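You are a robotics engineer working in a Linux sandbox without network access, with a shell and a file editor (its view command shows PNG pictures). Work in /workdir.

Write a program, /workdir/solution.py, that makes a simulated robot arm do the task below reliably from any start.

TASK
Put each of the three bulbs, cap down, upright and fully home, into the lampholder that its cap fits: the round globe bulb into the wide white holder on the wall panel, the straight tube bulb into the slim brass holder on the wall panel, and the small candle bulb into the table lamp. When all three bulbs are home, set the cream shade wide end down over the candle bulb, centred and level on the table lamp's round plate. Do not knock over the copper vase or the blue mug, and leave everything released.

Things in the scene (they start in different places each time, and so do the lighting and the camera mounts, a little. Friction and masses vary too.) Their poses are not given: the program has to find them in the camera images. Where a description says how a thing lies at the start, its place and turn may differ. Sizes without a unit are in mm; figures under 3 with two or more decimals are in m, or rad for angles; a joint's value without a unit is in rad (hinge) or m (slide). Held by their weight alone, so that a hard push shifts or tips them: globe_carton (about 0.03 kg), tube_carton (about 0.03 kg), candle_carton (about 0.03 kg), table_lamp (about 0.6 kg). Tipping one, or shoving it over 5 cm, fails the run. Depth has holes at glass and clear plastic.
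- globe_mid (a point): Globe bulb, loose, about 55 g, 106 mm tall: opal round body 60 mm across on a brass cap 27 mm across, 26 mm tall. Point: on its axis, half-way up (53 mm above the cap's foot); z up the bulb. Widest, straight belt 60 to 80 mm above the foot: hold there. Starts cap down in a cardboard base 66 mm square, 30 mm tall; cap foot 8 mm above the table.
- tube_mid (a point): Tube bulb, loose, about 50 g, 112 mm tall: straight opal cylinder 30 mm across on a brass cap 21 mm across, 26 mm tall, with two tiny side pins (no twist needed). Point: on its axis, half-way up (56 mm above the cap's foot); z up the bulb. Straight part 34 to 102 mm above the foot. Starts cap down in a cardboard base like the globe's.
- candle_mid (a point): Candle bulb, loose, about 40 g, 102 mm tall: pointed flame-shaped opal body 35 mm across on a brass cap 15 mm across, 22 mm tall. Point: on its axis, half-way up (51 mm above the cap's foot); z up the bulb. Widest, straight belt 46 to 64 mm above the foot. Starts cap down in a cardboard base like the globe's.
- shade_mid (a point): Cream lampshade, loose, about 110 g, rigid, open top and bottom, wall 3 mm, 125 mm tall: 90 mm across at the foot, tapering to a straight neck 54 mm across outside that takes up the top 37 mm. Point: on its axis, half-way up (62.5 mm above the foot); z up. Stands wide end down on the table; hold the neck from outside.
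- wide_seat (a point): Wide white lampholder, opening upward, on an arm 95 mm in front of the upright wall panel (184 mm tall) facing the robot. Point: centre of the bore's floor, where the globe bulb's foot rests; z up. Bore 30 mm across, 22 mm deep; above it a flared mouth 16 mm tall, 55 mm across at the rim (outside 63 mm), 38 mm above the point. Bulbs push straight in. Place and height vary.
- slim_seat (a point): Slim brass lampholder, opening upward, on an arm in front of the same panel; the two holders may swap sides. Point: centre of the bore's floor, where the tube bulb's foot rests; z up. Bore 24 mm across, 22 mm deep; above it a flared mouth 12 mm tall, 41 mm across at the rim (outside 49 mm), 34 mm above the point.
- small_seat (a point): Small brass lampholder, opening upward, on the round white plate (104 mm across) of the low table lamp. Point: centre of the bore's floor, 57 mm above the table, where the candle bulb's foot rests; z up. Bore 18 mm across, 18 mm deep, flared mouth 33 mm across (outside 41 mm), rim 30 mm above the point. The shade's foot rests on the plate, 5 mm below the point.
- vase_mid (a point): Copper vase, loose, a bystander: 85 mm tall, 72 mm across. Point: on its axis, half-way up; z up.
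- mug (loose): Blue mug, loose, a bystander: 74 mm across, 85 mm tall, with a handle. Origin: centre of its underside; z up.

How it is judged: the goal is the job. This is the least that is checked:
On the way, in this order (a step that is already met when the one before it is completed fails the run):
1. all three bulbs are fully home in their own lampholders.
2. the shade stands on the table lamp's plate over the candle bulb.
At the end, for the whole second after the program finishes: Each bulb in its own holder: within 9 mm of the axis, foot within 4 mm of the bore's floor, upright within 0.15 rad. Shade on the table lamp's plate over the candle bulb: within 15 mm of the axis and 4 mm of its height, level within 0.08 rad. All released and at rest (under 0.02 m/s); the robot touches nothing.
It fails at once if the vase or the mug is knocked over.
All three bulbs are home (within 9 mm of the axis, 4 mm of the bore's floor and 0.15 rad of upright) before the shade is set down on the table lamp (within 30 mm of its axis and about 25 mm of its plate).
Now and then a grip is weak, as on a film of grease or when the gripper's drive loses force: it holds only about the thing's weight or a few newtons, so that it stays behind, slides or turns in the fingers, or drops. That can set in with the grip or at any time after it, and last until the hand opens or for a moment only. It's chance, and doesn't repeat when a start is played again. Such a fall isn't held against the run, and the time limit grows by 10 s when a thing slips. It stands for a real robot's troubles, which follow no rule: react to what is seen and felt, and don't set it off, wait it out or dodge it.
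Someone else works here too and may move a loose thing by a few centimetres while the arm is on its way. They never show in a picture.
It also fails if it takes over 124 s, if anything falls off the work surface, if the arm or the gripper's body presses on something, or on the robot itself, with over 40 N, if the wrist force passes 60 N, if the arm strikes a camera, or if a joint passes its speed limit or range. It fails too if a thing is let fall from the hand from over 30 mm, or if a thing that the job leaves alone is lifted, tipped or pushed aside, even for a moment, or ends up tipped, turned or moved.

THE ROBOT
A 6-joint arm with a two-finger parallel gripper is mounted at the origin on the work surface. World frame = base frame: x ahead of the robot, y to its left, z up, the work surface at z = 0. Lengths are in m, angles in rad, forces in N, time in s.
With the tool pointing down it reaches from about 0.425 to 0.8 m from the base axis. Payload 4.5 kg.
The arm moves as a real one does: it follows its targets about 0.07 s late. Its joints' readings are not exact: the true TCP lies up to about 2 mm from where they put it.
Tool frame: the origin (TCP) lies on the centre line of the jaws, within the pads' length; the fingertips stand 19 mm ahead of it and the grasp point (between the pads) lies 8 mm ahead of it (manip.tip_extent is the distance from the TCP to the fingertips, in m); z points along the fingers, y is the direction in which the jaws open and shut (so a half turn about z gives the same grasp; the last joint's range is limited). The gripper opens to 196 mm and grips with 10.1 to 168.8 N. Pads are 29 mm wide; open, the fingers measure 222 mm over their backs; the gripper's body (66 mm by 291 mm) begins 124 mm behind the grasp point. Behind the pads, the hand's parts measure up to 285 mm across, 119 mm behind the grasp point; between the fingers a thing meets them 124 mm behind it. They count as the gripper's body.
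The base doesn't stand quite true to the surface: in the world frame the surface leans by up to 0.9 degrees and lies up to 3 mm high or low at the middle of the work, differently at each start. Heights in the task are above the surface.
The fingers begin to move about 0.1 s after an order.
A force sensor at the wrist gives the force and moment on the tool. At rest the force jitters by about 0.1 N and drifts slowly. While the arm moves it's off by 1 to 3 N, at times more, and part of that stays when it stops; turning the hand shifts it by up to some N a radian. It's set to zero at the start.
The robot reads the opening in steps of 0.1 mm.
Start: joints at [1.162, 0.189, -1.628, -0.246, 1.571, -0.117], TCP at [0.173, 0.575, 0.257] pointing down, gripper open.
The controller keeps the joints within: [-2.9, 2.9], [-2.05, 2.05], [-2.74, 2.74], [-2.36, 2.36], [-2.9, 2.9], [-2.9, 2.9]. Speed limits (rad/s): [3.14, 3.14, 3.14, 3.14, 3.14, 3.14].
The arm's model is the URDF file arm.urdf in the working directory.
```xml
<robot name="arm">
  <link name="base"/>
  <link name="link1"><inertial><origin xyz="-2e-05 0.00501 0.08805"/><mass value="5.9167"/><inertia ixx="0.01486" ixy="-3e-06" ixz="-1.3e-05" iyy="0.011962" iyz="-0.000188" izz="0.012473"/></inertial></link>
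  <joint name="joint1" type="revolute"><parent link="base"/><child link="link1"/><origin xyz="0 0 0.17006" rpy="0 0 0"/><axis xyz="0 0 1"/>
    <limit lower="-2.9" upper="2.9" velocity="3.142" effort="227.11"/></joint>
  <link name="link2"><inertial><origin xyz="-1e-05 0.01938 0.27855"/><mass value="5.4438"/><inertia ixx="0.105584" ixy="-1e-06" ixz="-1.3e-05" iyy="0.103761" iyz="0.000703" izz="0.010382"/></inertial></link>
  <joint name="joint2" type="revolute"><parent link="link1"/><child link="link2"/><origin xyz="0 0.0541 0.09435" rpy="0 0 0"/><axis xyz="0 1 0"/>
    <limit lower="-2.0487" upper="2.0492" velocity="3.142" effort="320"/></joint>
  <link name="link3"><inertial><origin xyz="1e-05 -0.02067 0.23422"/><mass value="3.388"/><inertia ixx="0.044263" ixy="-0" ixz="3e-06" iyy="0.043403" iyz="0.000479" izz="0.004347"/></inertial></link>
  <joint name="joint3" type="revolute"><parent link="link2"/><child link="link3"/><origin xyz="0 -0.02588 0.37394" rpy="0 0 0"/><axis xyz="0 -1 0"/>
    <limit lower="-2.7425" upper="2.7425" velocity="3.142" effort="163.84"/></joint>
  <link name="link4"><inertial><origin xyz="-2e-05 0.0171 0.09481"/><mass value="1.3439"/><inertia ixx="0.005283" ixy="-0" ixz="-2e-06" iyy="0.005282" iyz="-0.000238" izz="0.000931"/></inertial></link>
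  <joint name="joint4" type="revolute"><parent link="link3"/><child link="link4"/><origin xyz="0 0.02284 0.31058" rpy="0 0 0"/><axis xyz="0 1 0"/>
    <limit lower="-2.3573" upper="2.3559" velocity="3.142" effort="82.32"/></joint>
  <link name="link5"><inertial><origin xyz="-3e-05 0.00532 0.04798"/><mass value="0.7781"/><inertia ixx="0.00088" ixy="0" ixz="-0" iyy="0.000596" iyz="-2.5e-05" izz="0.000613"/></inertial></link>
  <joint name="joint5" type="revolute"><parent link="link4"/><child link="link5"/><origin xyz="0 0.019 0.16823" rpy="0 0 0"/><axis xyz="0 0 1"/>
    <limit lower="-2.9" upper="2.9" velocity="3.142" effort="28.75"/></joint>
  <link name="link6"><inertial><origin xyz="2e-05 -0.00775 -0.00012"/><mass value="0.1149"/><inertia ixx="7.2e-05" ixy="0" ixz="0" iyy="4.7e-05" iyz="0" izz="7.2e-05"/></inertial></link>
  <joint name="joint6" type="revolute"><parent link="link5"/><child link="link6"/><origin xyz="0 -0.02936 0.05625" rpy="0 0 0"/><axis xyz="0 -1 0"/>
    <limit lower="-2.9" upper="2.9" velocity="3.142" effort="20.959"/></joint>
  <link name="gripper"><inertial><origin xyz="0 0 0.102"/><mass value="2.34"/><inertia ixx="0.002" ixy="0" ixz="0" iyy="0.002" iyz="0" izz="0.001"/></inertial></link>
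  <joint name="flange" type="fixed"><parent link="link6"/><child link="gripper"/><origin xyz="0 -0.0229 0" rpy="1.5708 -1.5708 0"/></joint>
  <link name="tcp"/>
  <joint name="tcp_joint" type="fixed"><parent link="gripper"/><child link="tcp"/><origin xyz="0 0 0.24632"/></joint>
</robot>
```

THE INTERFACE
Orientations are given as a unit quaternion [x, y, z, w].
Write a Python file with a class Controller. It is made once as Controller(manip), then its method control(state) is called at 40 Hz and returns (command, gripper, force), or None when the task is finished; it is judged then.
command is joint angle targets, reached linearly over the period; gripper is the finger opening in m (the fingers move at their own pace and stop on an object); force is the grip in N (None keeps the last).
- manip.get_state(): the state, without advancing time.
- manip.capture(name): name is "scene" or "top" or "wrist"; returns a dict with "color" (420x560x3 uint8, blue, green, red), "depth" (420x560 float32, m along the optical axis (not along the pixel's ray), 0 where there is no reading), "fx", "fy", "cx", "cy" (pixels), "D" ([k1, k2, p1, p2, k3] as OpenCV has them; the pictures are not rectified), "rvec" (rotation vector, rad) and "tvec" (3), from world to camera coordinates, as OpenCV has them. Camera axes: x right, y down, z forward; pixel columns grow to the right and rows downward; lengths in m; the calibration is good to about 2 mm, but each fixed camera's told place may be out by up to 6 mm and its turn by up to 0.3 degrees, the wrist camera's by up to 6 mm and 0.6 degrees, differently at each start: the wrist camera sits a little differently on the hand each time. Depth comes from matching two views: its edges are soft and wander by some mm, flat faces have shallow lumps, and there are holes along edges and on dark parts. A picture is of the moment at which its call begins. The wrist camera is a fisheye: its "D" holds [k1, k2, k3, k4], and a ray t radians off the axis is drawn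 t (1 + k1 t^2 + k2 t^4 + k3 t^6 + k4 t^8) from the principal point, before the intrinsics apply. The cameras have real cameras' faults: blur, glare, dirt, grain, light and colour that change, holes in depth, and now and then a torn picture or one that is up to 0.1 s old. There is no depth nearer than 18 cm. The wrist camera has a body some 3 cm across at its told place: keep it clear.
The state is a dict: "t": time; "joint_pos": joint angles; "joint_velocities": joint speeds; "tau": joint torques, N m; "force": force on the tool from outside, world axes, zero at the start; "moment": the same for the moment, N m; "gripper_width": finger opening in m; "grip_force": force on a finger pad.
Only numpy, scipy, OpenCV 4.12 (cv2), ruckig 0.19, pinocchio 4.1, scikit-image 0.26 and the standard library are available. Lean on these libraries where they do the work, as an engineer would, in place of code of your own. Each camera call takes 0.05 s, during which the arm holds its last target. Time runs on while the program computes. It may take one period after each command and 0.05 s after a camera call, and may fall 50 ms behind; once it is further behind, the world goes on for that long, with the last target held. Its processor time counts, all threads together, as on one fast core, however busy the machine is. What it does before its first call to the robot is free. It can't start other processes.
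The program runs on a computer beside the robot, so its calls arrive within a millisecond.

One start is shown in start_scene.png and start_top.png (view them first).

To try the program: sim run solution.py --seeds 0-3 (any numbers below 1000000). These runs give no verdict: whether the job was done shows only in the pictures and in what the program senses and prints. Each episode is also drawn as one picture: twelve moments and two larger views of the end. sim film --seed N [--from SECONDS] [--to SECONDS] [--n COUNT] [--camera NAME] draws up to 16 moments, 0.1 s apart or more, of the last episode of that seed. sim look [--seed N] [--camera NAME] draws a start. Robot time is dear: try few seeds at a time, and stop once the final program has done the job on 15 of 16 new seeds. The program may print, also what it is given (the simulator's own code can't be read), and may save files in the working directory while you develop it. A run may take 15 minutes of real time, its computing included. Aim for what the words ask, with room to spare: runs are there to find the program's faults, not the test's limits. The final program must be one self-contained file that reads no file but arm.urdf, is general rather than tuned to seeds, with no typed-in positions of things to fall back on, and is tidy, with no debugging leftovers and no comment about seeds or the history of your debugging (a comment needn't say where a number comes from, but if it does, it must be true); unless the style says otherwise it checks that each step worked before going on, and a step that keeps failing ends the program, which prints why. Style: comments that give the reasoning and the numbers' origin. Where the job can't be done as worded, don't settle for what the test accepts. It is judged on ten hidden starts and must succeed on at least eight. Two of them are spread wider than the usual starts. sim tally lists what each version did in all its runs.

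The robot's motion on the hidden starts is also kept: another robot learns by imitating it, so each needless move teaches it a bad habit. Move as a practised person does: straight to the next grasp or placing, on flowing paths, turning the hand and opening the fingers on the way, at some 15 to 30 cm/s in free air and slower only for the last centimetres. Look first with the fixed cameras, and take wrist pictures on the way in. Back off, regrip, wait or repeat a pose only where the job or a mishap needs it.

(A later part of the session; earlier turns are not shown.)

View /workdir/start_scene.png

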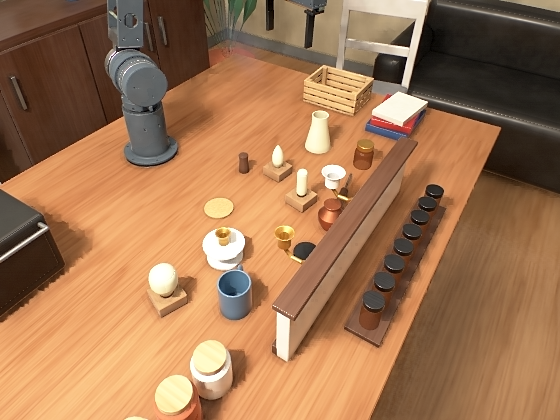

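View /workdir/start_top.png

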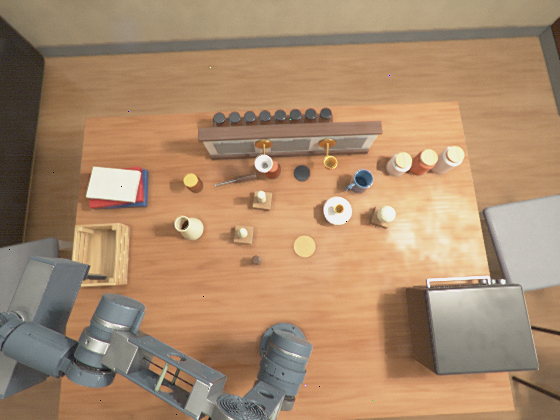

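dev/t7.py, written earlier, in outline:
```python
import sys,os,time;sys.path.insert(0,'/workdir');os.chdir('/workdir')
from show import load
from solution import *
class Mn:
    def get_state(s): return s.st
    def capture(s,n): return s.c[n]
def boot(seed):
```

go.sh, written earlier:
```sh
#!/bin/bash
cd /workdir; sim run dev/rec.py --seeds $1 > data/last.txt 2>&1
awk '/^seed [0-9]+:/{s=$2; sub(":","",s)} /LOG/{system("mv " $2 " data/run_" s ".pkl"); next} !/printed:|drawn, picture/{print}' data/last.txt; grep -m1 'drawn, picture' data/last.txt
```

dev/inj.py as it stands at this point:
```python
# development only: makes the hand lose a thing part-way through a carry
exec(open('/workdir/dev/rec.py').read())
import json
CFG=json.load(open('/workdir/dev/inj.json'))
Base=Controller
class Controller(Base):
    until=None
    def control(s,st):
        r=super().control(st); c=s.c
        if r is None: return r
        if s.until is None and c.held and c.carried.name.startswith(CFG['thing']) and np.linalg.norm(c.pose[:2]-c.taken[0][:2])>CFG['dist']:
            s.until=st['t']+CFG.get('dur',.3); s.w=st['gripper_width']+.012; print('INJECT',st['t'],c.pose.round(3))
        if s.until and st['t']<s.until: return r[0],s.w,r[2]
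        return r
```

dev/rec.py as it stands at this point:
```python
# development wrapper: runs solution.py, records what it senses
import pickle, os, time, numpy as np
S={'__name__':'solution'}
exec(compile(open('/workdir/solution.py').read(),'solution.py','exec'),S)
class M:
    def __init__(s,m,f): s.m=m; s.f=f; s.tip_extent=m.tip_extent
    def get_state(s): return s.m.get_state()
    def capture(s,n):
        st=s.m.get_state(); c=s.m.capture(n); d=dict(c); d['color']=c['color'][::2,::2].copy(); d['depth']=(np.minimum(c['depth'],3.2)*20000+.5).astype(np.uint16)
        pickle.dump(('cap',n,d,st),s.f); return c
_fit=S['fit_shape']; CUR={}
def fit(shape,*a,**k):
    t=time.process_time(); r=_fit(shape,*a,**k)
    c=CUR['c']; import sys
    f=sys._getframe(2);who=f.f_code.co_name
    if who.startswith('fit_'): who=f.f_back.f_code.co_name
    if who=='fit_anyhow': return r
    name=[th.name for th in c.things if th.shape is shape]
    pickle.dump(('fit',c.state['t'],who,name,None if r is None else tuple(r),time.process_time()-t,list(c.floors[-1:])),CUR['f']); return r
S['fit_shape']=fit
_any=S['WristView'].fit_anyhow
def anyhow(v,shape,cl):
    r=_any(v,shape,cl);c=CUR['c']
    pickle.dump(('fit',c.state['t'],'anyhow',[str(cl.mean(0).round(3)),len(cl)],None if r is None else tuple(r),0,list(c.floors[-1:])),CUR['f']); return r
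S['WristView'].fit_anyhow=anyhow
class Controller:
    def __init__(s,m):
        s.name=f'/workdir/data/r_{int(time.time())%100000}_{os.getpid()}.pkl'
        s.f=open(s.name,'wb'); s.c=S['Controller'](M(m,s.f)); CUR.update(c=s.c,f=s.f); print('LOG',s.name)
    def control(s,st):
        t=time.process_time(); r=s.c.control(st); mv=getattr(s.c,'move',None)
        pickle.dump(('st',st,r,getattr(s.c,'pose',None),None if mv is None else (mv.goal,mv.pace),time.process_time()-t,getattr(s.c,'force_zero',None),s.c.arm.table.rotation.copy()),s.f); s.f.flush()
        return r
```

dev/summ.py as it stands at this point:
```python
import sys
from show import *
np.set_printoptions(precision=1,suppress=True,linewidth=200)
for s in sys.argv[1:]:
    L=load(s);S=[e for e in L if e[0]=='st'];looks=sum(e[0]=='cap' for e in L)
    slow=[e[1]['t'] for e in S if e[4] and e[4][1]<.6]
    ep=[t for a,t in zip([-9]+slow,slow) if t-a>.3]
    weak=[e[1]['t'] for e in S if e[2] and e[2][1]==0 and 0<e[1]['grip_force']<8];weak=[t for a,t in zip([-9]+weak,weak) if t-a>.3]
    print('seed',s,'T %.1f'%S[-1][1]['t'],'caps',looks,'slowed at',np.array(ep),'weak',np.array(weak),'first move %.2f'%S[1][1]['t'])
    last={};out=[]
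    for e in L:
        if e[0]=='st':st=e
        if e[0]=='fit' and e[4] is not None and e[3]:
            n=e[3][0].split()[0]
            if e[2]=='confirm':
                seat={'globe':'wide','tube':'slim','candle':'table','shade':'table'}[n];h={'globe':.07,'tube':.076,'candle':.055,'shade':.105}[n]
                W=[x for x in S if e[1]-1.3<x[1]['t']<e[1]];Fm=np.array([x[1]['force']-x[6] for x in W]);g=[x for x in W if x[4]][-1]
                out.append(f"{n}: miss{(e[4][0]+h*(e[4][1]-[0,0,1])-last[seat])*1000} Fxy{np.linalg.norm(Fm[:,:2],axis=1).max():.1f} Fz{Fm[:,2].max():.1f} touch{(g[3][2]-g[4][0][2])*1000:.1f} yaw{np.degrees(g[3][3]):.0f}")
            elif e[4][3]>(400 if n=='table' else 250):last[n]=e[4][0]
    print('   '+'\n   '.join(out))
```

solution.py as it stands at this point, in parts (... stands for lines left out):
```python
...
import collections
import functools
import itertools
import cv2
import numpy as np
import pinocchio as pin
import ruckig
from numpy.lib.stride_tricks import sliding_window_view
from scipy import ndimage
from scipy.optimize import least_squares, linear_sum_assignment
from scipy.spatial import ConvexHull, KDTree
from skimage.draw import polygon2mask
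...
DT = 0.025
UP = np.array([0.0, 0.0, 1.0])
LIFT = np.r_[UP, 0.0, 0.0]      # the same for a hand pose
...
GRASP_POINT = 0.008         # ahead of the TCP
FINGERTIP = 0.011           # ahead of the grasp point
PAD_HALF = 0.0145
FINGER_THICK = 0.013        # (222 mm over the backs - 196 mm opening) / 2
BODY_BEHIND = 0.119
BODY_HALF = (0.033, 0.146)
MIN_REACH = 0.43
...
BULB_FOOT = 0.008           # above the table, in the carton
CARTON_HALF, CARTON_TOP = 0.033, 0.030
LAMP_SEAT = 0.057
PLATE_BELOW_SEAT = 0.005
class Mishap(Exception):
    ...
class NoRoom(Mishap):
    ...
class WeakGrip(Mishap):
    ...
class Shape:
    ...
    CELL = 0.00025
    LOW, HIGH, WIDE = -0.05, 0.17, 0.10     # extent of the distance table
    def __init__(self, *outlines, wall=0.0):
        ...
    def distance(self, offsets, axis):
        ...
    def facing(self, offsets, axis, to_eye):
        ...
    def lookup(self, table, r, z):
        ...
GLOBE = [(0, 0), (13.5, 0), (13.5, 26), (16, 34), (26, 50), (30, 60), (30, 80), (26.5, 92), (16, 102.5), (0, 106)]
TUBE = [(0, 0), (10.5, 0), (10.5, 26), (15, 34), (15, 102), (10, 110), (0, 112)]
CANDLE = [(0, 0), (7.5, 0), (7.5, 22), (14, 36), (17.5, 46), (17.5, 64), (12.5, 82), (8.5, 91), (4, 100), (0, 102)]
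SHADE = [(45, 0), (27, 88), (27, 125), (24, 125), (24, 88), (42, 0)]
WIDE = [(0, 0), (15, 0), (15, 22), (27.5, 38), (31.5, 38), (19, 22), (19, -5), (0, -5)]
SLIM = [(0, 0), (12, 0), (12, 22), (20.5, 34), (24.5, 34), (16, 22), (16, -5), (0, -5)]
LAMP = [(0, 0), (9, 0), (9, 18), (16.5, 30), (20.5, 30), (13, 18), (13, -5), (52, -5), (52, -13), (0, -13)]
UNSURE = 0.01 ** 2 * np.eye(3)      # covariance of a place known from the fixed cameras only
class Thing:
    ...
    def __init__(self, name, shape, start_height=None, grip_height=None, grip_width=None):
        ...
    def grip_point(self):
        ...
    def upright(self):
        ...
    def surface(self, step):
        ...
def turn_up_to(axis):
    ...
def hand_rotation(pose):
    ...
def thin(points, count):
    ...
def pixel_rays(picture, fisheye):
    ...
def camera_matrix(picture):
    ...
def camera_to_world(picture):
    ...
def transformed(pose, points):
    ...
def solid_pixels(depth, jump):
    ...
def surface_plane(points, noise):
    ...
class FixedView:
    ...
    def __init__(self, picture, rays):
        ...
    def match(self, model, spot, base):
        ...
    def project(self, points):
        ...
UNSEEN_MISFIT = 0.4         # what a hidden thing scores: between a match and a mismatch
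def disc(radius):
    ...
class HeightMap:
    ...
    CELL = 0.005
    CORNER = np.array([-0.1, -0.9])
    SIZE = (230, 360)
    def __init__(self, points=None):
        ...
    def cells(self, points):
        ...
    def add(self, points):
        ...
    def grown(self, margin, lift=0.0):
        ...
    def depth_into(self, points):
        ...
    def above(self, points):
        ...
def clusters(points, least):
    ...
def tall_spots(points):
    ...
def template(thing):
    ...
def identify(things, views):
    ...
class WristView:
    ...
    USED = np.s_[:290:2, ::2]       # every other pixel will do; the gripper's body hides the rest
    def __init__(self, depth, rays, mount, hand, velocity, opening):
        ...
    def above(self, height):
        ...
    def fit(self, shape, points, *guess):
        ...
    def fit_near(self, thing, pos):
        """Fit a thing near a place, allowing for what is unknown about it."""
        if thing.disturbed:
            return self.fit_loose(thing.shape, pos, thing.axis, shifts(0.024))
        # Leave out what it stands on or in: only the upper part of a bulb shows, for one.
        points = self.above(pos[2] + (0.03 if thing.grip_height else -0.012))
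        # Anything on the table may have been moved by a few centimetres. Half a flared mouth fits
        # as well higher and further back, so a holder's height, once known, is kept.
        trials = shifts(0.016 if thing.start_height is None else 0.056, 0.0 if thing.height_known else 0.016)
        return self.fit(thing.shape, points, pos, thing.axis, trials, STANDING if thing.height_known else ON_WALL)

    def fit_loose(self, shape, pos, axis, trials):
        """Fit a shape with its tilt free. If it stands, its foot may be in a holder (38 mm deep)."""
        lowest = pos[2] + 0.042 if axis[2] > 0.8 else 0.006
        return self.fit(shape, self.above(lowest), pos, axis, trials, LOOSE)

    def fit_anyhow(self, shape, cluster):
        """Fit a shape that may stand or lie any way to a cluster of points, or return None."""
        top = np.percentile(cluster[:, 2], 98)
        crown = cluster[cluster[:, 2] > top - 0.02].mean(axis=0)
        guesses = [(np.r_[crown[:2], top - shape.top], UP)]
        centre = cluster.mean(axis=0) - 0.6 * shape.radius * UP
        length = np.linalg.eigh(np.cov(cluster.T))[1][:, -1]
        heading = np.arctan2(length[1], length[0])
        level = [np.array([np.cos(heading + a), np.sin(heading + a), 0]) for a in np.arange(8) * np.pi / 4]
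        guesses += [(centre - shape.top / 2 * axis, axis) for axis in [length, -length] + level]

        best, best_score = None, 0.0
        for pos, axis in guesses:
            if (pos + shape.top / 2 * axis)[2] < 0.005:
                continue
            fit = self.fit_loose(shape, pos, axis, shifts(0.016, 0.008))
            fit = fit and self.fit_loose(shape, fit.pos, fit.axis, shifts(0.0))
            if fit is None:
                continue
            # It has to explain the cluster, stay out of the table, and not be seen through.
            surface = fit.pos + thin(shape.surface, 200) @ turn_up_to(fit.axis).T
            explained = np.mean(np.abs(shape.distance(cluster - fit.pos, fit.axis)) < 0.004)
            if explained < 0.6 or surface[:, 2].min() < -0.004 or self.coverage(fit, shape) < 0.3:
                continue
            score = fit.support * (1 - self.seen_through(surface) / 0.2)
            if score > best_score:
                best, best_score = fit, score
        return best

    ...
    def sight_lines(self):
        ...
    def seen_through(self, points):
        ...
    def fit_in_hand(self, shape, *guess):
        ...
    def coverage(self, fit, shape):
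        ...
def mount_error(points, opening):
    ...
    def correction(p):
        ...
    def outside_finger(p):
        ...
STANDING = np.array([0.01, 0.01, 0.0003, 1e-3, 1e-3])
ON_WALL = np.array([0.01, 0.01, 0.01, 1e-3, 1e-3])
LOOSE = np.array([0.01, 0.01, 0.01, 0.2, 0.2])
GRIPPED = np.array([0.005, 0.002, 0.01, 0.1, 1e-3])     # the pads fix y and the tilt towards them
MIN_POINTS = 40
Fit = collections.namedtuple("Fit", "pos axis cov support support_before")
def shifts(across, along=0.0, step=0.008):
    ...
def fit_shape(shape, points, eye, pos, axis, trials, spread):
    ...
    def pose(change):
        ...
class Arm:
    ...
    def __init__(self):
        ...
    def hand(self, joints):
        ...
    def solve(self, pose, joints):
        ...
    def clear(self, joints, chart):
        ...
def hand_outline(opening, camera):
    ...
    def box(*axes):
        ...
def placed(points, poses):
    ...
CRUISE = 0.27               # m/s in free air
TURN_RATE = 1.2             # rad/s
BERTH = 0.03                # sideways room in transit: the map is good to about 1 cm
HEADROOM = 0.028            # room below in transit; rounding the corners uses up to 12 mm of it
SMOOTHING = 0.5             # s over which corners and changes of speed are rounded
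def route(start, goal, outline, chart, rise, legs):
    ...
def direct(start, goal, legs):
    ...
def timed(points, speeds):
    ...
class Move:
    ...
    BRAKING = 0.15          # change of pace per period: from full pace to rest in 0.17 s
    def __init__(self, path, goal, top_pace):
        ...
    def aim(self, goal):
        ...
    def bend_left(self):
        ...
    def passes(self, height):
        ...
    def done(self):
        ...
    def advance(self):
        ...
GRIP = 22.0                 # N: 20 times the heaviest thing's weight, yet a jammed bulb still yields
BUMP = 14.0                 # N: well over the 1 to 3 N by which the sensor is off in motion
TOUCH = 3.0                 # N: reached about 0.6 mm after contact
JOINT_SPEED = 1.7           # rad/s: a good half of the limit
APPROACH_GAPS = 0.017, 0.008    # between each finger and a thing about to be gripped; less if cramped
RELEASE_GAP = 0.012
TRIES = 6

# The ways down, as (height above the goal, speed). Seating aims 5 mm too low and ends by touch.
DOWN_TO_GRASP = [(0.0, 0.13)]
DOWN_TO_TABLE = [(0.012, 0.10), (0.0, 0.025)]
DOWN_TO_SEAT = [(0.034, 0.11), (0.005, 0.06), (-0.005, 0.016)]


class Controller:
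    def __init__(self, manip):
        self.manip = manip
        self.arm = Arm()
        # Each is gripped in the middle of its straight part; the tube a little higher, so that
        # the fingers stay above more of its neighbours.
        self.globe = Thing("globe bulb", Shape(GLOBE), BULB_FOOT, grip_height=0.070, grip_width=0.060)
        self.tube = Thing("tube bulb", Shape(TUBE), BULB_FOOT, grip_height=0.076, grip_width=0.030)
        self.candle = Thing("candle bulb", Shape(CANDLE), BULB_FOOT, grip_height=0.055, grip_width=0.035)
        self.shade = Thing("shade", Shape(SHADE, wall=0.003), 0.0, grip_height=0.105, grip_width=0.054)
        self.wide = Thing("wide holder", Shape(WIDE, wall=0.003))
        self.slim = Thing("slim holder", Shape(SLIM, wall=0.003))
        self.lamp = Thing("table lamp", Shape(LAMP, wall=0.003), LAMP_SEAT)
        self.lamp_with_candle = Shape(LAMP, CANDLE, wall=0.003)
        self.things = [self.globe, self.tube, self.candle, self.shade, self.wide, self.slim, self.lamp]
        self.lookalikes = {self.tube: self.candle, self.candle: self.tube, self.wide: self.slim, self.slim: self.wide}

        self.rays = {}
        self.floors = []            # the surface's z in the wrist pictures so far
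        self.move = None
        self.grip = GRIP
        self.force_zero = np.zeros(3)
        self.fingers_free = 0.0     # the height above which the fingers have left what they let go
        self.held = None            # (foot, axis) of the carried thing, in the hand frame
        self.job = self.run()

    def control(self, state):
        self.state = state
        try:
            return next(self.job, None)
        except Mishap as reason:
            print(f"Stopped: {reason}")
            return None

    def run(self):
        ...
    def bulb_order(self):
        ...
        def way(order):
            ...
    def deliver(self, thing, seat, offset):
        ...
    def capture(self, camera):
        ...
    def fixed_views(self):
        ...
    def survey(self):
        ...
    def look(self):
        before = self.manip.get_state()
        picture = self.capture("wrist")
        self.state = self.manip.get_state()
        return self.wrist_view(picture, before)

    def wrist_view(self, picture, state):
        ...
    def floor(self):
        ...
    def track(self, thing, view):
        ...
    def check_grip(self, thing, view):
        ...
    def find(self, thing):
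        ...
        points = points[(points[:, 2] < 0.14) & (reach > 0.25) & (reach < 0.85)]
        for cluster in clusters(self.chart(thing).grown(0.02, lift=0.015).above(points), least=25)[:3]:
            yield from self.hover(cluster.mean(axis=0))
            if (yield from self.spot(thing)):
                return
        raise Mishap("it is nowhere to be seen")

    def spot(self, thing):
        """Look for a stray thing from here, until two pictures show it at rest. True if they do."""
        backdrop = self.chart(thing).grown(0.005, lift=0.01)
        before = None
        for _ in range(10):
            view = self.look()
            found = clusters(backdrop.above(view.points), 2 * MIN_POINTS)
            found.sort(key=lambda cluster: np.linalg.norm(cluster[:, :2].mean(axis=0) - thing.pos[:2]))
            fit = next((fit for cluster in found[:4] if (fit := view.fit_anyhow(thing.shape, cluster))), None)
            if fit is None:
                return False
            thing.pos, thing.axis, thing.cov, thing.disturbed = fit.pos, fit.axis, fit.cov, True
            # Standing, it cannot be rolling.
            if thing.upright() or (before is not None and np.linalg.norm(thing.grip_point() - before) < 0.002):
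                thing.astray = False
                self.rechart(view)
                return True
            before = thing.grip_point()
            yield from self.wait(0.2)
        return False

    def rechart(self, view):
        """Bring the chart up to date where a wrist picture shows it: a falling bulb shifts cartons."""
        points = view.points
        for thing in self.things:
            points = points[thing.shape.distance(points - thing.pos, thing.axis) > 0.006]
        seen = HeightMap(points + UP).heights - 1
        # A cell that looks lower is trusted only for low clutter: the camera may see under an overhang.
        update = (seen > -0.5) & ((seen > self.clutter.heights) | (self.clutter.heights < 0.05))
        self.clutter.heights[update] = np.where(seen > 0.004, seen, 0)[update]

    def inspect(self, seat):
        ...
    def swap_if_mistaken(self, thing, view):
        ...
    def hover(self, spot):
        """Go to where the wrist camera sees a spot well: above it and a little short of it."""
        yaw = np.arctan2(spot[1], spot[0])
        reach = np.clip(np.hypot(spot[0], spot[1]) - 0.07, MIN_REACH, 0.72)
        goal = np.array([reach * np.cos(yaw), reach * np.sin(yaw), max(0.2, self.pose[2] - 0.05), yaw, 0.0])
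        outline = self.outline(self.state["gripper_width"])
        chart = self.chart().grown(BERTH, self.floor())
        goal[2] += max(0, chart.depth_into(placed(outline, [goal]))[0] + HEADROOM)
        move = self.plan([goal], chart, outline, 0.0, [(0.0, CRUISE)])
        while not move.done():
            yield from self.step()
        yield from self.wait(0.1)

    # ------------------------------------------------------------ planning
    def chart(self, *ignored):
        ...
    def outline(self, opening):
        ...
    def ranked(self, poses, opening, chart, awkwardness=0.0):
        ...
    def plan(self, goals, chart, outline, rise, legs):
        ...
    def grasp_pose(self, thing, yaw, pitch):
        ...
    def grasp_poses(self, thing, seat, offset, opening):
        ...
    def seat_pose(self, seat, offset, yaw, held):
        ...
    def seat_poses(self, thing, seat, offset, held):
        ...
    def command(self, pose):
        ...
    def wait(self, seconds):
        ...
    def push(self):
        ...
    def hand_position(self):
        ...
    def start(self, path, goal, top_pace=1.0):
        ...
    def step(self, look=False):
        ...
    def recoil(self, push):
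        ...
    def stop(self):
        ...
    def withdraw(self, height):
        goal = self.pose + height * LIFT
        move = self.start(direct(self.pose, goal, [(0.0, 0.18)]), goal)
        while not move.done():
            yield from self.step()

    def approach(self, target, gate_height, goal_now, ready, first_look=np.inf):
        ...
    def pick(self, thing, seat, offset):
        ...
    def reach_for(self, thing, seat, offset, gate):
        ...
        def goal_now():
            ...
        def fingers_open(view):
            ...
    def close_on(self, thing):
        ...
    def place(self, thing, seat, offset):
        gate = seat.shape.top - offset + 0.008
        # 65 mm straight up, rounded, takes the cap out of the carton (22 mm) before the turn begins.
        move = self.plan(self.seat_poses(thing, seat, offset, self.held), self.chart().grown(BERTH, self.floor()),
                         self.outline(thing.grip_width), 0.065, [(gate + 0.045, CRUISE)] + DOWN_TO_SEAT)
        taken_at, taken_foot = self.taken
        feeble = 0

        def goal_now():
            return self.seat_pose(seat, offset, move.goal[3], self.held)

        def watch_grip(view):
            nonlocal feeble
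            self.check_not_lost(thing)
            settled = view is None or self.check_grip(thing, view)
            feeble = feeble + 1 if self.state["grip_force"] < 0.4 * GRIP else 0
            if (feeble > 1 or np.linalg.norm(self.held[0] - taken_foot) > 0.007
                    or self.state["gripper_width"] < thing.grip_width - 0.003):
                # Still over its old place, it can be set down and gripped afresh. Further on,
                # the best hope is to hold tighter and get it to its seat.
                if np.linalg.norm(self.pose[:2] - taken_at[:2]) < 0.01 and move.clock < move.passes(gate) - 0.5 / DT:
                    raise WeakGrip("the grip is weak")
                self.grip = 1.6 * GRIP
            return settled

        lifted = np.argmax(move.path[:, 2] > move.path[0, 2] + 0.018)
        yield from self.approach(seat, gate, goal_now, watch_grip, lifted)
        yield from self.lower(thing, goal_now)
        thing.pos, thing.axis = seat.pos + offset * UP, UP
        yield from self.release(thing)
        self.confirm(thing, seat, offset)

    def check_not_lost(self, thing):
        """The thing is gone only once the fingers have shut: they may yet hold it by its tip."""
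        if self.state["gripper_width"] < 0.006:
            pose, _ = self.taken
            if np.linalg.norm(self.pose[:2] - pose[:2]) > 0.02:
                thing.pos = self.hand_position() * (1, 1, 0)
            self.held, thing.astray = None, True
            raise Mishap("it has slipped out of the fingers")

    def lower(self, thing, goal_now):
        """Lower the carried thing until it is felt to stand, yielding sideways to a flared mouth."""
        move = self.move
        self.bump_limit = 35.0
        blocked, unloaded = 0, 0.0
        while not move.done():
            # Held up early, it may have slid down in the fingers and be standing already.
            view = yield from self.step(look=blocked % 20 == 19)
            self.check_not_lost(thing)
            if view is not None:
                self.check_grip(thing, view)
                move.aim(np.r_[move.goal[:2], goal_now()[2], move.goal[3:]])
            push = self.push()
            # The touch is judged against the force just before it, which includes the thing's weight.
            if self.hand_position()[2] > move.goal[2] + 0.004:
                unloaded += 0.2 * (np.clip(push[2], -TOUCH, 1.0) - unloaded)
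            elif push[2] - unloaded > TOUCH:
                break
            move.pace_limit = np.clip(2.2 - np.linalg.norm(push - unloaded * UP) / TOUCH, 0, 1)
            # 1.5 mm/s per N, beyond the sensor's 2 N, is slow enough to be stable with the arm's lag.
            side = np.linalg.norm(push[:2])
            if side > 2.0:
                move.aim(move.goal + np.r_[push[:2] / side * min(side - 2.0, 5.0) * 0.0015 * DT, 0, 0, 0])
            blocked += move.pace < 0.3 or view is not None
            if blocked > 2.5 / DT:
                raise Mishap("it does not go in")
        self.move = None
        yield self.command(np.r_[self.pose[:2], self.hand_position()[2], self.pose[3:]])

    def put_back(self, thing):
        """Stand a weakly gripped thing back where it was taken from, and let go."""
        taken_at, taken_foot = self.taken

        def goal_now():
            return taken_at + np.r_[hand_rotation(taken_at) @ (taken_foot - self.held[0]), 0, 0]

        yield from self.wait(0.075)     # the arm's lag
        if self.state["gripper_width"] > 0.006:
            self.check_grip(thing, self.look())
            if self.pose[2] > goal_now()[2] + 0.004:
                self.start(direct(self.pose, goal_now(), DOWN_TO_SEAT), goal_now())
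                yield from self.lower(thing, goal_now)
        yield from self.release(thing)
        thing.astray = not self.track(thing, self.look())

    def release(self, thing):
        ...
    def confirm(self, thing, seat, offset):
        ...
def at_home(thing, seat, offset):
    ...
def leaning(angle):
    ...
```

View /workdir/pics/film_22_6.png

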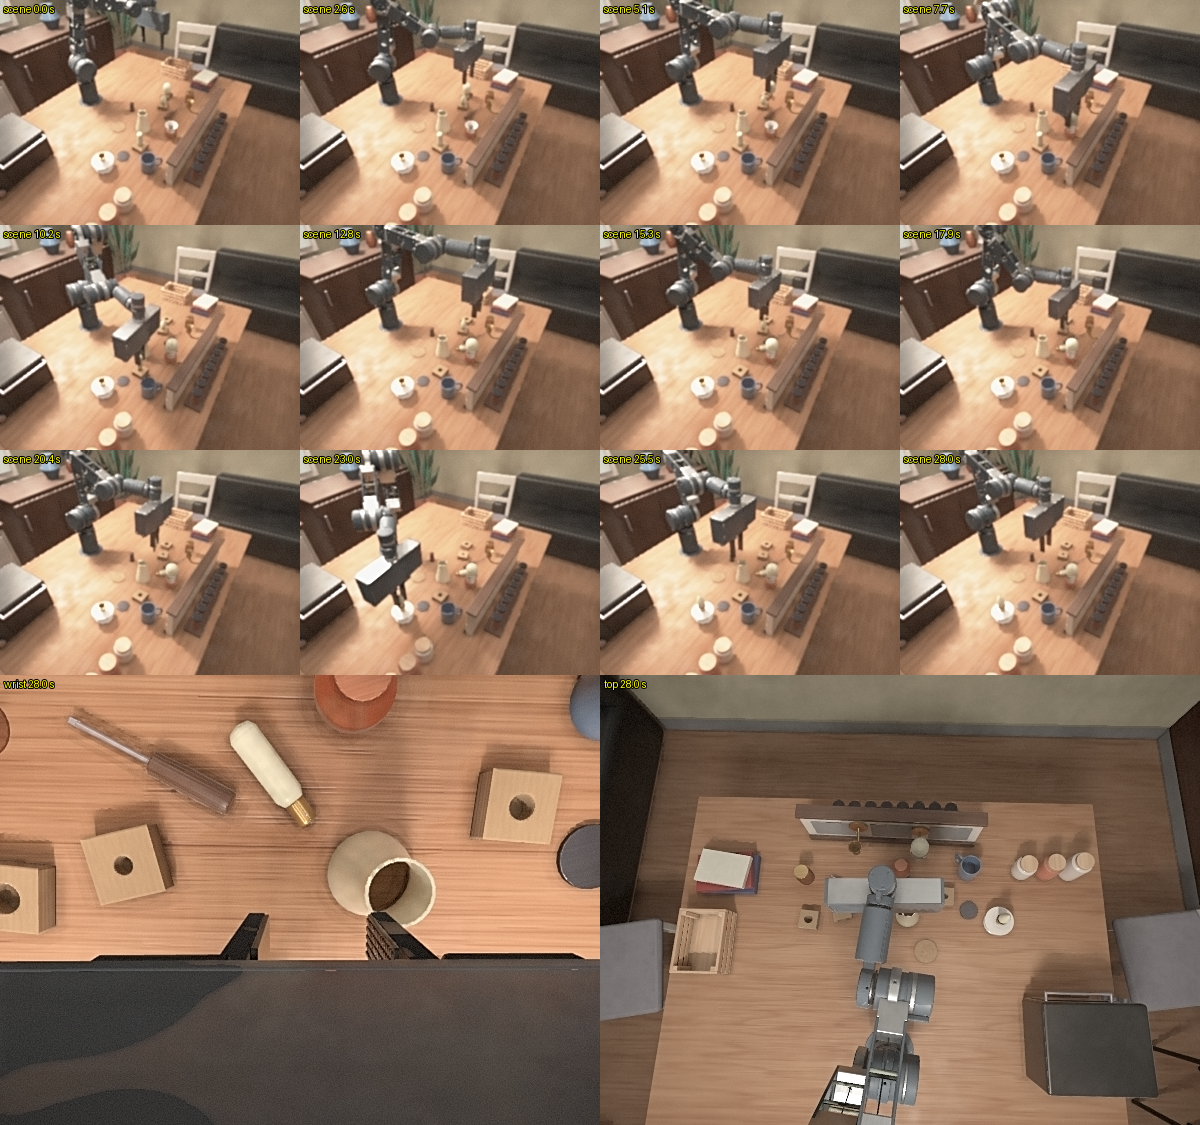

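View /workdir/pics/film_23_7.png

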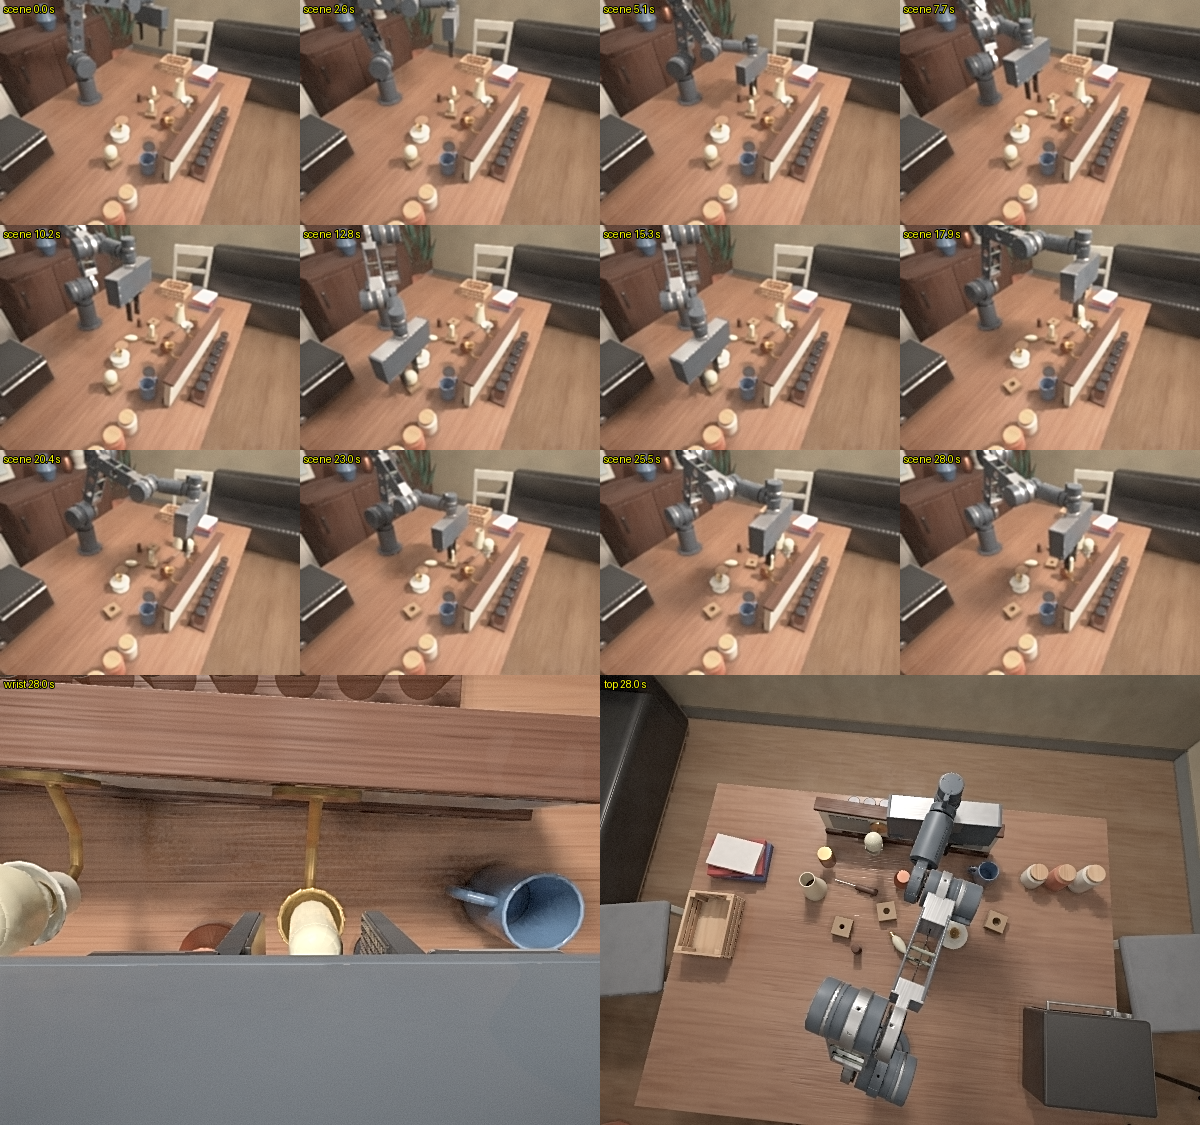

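```bash
cd /workdir; python3 - <<'E'
exec(open('dev/ed.py').read())
rep('''        before = self.manip.get_state()
        picture = self.capture("wrist")
        self.state = self.manip.get_state()
        return self.wrist_view(picture, before)
''','''        state = self.manip.get_state()
        return self.wrist_view(self.capture("wrist"), state)
''')
rep("(0.03 if thing.grip_height else -0.012)","(0.04 if thing.grip_height else -0.012)")
rep("    def fit_anyhow(self, shape, cluster):","    def fit_anyhow(self, shape, cluster, chart):")
rep('''            # It has to explain the cluster, stay out of the table, and not be seen through.
''','''            # It has to explain the cluster, stay out of the table and the charted things (but for
            # its cap), and not be seen through.
''')
rep('''            if explained < 0.6 or surface[:, 2].min() < -0.004 or self.coverage(fit, shape) < 0.3:
                continue
''','''            buried = 1 - len(chart.above(surface + 0.004 * UP)) / len(surface)
            if explained < 0.6 or buried > 0.4 or surface[:, 2].min() < -0.004 or self.coverage(fit, shape) < 0.3:
                continue
''')
between("    def spot(self, thing):","    def rechart(",'''    def spot(self, thing):
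        """Look for a stray thing from here, until it is seen at rest. True if it is."""
        chart = self.chart(thing)
        backdrop = chart.grown(0.01, lift=0.01)
        before = None
        for _ in range(10):
            view = self.look()
            found = clusters(backdrop.above(view.points), 2 * MIN_POINTS)
            found.sort(key=lambda cluster: np.linalg.norm(cluster[:, :2].mean(axis=0) - thing.pos[:2]))
            fit = next((fit for cluster in found[:4] if (fit := view.fit_anyhow(thing.shape, cluster, chart))), None)
            if fit is None:
                return False
            thing.pos, thing.axis, thing.cov = fit.pos, fit.axis, fit.cov
            # A lean of under 0.1 rad is within the fit's noise, and what stands is not rolling.
            thing.disturbed = fit.axis[2] < np.cos(0.1)
            if not thing.disturbed:
                thing.pos, thing.axis = thing.grip_point() - thing.grip_height * UP, UP
            if not thing.disturbed or (before is not None and np.linalg.norm(thing.grip_point() - before) < 0.003):
                thing.astray, thing.confirmed = False, True
                self.rechart(view)
                return True
            before = thing.grip_point()
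            yield from self.wait(0.2)
        return False

''')
rep('''            yield from self.step()
        yield from self.wait(0.1)
''','''            yield from self.step()
        self.fingers_free = 0.0
        yield from self.wait(0.1)       # the arm's lag, and a picture's age at most
''')
rep("DOWN_TO_SEAT = ","DOWN_TO_OLD_PLACE = [(0.004, 0.08), (-0.001, 0.03)]\nDOWN_TO_SEAT = ")
rep("goal_now(), DOWN_TO_SEAT), goal_now())","goal_now(), DOWN_TO_OLD_PLACE), goal_now())")
rep('''        if self.state["gripper_width"] < 0.006:
            pose, _ = self.taken
            if np.linalg.norm(self.pose[:2] - pose[:2]) > 0.02:
                thing.pos = self.hand_position() * (1, 1, 0)
''','''        if self.state["grip_force"] > 0.4 * GRIP:
            thing.pos = np.r_[self.hand_position()[:2], thing.pos[2]] if self.left_old_place() else thing.pos
        if self.state["gripper_width"] < 0.006:
''')
rep("    def check_not_lost(self, thing):",'''    def left_old_place(self):
        return np.linalg.norm(self.pose[:2] - self.taken[0][:2]) > 0.01

    def check_not_lost(self, thing):''')
rep('''        if self.state["grip_force"] > 0.4 * GRIP:
            thing.pos = np.r_[self.hand_position()[:2], thing.pos[2]] if self.left_old_place() else thing.pos
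''','''        if self.state["grip_force"] > 0.4 * GRIP and self.left_old_place():
            thing.pos = np.r_[self.hand_position()[:2], thing.pos[2]]       # where to look, should it fall
''')
rep("if np.linalg.norm(self.pose[:2] - taken_at[:2]) < 0.01 and move.clock","if not self.left_old_place() and move.clock")
rep("        taken_at, taken_foot = self.taken\n        feeble = 0","        taken_foot = self.taken[1]\n        feeble = 0")
rep('''        self.state = state
        try:''','''        self.state = state
        self.force_mean += 0.1 * (np.array(state["force"]) - self.force_mean)
        try:''')
rep("        self.force_zero = np.zeros(3)\n","        self.force_zero, self.force_mean = np.zeros(3), np.zeros(3)\n")
rep('''        self.bump_limit = 35.0
''','''        # The sensor's zero has shifted with the thing's weight and the hand's turn.
        self.force_zero, self.bump_limit = self.force_mean.copy(), 35.0
''')
rep("# The touch is judged against the force just before it, which includes the thing's weight.","# The touch is judged against the force just before it, when the hand has slowed down.")
rep("np.clip(push[2], -TOUCH, 1.0)","np.clip(push[2], -1.5, 1.5)")
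save()
s=open('dev/rec.py').read()
s=s.replace("def anyhow(v,shape,cl):","def anyhow(v,shape,cl,ch):").replace("_any(v,shape,cl)","_any(v,shape,cl,ch)")
open('dev/rec.py','w').write(s)
s=open('dev/summ.py').read()
s=s.replace("g=[x for x in W if x[4]][-1]","g=[x for x,y in zip(W,W[1:]) if x[4] and not y[4]];g=g[-1] if g else [x for x in S if x[4]][0]").replace("e[1]-1.3<x[1]['t']<e[1]","e[1]-1.3<x[1]['t']<e[1]+.01").replace("Fm=np.array([x[1]['force']-x[6] for x in W])","Fm=np.array([x[1]['force']-x[6] for x in W[:-2]])")
s=s.replace("out.append(f\"{n}: miss{(e[4][0]+h*(e[4][1]-[0,0,1])-last[seat])*1000}","out.append(f\"{n}: miss{(e[4][0]+h*(e[4][1]-[0,0,1])-last.get(seat,0))*1000+[0,0,5*(n=='shade')]}")
open('dev/summ.py','w').write(s)
E
cat > dev/t9.py <<'E'
from t7 import *
for seed,name,ts in (('d7','candle',(7.14,8.52,26.32,26.63)),('d10','tube',(7.2,24,29.4)),('d5','tube',(14.57,15.92)),('d5','globe',(1.66,8.17)),('d5','tube',(10,)),('d5','candle',(30.82,)),('d5','shade',(36.52,)),('d6','tube',(12.18,13.31)),('d7','tube',(26.27,))):
    c,view,L=boot(seed);th=getattr(c,name)
    for t in ts:
        v=view(t);ch=c.chart(th,*([c.candle] if name=='shade' else []))
        for cl in clusters(ch.grown(.01,lift=.01).above(v.points),80):
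            f=v.fit_anyhow(th.shape,cl,ch);print(seed,name,t,cl.mean(0)*1000,len(cl),f and (f.pos*1000,f.axis,f.support))
E
(cd dev; OMP_NUM_THREADS=1 python3 t9.py); time dev/go.sh 11-14; cd dev;python3 summ.py 11 12 13 14
```

```text
d7 candle 7.14 [389.9   10.94  19.38] 92 (array([404.4 ,  25.05,   5.12]), array([-0.72, -0.63,  0.29]), np.int64(94))
d7 candle 8.52 [384.65   3.74  24.22] 181 (array([404.88,  27.89,   5.35]), array([-0.72, -0.64,  0.25]), np.int64(190))
d7 candle 26.32 [682.45  81.32 183.88] 614 (array([658.77,  89.9 , 238.24]), array([ 0.36,  0.05, -0.93]), np.int64(600))
d7 candle 26.32 [671.73 -97.65 221.9 ] 389 (array([646.04, -97.38, 270.42]), array([ 0.24, -0.03, -0.97]), np.int64(356))
d7 candle 26.32 [627.59  -1.94  52.71] 92 (array([598.39,  39.03,  78.73]), array([ 0.25, -0.79, -0.55]), np.int64(159))
d7 candle 26.63 [682.13  81.27 185.13] 600 (array([659.39,  91.16, 238.26]), array([ 0.35,  0.04, -0.94]), np.int64(576))
d7 candle 26.63 [671.71 -97.47 222.56] 397 (array([646.68, -98.57, 270.61]), array([ 0.23, -0.01, -0.97]), np.int64(365))
d7 candle 26.63 [627.44   0.33  53.69] 81 (array([598.35,  35.09,  80.88]), array([ 0.27, -0.74, -0.62]), np.int64(123))
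d10 tube 24 [442.65  74.95  30.43] 370 (array([471.99, 127.06,   9.25]), array([-0.51, -0.85,  0.14]), np.int64(565))
d10 tube 24 [556.92 232.14  13.68] 95 None
d10 tube 29.4 [445.2   80.87  28.62] 834 (array([470.94, 125.52,   9.64]), array([-0.5 , -0.86,  0.13]), np.int64(1039))
d10 tube 29.4 [568.47 224.99  14.68] 126 None
d5 tube 15.92 [ 511.71 -223.79   31.24] 398 (array([ 575.53, -203.72,    9.46]), array([-0.94, -0.3 ,  0.13]), np.int64(529))
d5 globe 1.66 [469.16 400.9  100.25] 649 (array([473.41, 397.82,   8.03]), array([-0.01, -0.06,  1.  ]), np.int64(604))
d5 globe 1.66 [302.43 736.14  89.2 ] 153 None
d5 globe 8.17 [683.31 100.79 209.68] 575 (array([599.4 , 142.52, 195.65]), array([ 0.82, -0.57,  0.03]), np.int64(545))
d5 tube 10 [ 459.6  -170.27  102.11] 104 (array([ 447.84, -176.11,    8.22]), array([0.02, 0.  , 1.  ]), np.int64(104))
d5 candle 30.82 [482.03  54.37 130.98] 269 (array([442.75,  65.81, 183.5 ]), array([ 0.42, -0.12, -0.9 ]), np.int64(274))
d5 candle 30.82 [604.14 240.09  14.23] 91 None
d5 shade 36.52 [491.06  60.47 123.53] 1050 (array([470.51,  55.61,  52.3 ]), array([-0.01,  0.01,  1.  ]), np.int64(573))
d6 tube 12.18 [679.07 -78.28 211.19] 1034 None
d6 tube 12.18 [596.83  59.71  33.33] 148 None
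d6 tube 13.31 [674.19 -77.1  211.03] 1573 None
d6 tube 13.31 [577.68  46.19  29.55] 396 (array([530.83,   9.25,  10.4 ]), array([0.77, 0.62, 0.12]), np.int64(402))
d7 tube 26.27 [679.96  79.81 191.22] 533 (array([719.43,  97.4 , 183.77]), array([-0.97, -0.14,  0.19]), np.int64(377))
d7 tube 26.27 [672.05 -97.81 221.6 ] 387 (array([662.13, -99.28, 125.81]), array([-0.,  0.,  1.]), np.int64(382))
d7 tube 26.27 [627.67  -3.8   51.72] 96 (array([627.61, -42.88,  31.25]), array([-0.32,  0.83,  0.45]), np.int64(145))
seed 11: ran (30.07 s, 0.23 s of it while the program computed)
  peaks (forces smoothed over 0.04 s; joint_speed as a share of its limit): {'wrist_N': 7.86, 'joint_speed': 0.38}
    Done: three bulbs home and the shade on the lamp.
seed 12: ran (30.88 s, 0.33 s of it while the program computed)
  peaks (forces smoothed over 0.04 s; joint_speed as a share of its limit): {'wrist_N': 8.0, 'joint_speed': 0.31}
    Done: three bulbs home and the shade on the lamp.
seed 13: ran (29.87 s, 0.28 s of it while the program computed)
  peaks (forces smoothed over 0.04 s; joint_speed as a share of its limit): {'wrist_N': 9.63, 'joint_speed': 0.35}; upsets: ['table_lamp was moved 32 mm at 12.2 s']
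    Done: three bulbs home and the shade on the lamp.
seed 14: ran (27.34 s, 0.42 s of it while the program computed)
  peaks (forces smoothed over 0.04 s; joint_speed as a share of its limit): {'wrist_N': 7.88, 'joint_speed': 0.4}
    Done: three bulbs home and the shade on the lamp.
4 run
seed 11 drawn, picture: /workdir/pics/film_27_11.png
seed 11 T 28.8 caps 35 slowed at [] weak [] first move 0.40
   candle: miss[-0.2 -0.6  0.7] Fxy2.7 Fz8.9 touch-1.6 yaw0
   globe: miss[ 0.5  0.3 -0.1] Fxy1.9 Fz6.5 touch-1.4 yaw0
   tube: miss[0.3 0.2 0.1] Fxy1.6 Fz6.3 touch-1.1 yaw0
   shade: miss[ 0.3 -1.2 -0.3] Fxy1.7 Fz6.1 touch-1.6 yaw0
seed 12 T 29.6 caps 35 slowed at [] weak [] first move 0.51
   candle: miss[ 0.5  0.4 -0.4] Fxy1.9 Fz7.7 touch-1.2 yaw0
   tube: miss[-1.2 -0.1  0.1] Fxy2.7 Fz5.5 touch-1.6 yaw0
   globe: miss[ 0.  -0.6 -0.2] Fxy2.1 Fz5.5 touch-1.8 yaw0
   shade: miss[ 0.7 -1.1 -1.2] Fxy2.5 Fz6.8 touch-2.7 yaw0
seed 13 T 28.6 caps 35 slowed at [] weak [] first move 0.45
   globe: miss[-0.4 -0.1 -0.7] Fxy1.9 Fz4.5 touch-2.4 yaw0
   candle: miss[-1.7 -0.1 -2. ] Fxy1.8 Fz6.7 touch-2.5 yaw0
   tube: miss[ 0.6 -0.  -0.5] Fxy2.2 Fz5.4 touch-2.1 yaw0
   shade: miss[ 1.2 -1.  -1.4] Fxy2.2 Fz6.7 touch-3.1 yaw0
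seed 14 T 26.0 caps 35 slowed at [] weak [] first move 0.59
   tube: miss[-1.2  0.4  0.8] Fxy2.2 Fz6.1 touch-0.3 yaw0
   candle: miss[ 0.6 -2.2 -0.7] Fxy2.2 Fz8.0 touch-1.4 yaw0
   globe: miss[-0.3 -0.7  0.1] Fxy1.5 Fz5.3 touch-1.0 yaw0
   shade: miss[ 0.5 -0.7  0. ] Fxy1.4 Fz7.7 touch-0.5 yaw0

real	2m28.841s
user	0m0.109s
sys	0m0.064s
```

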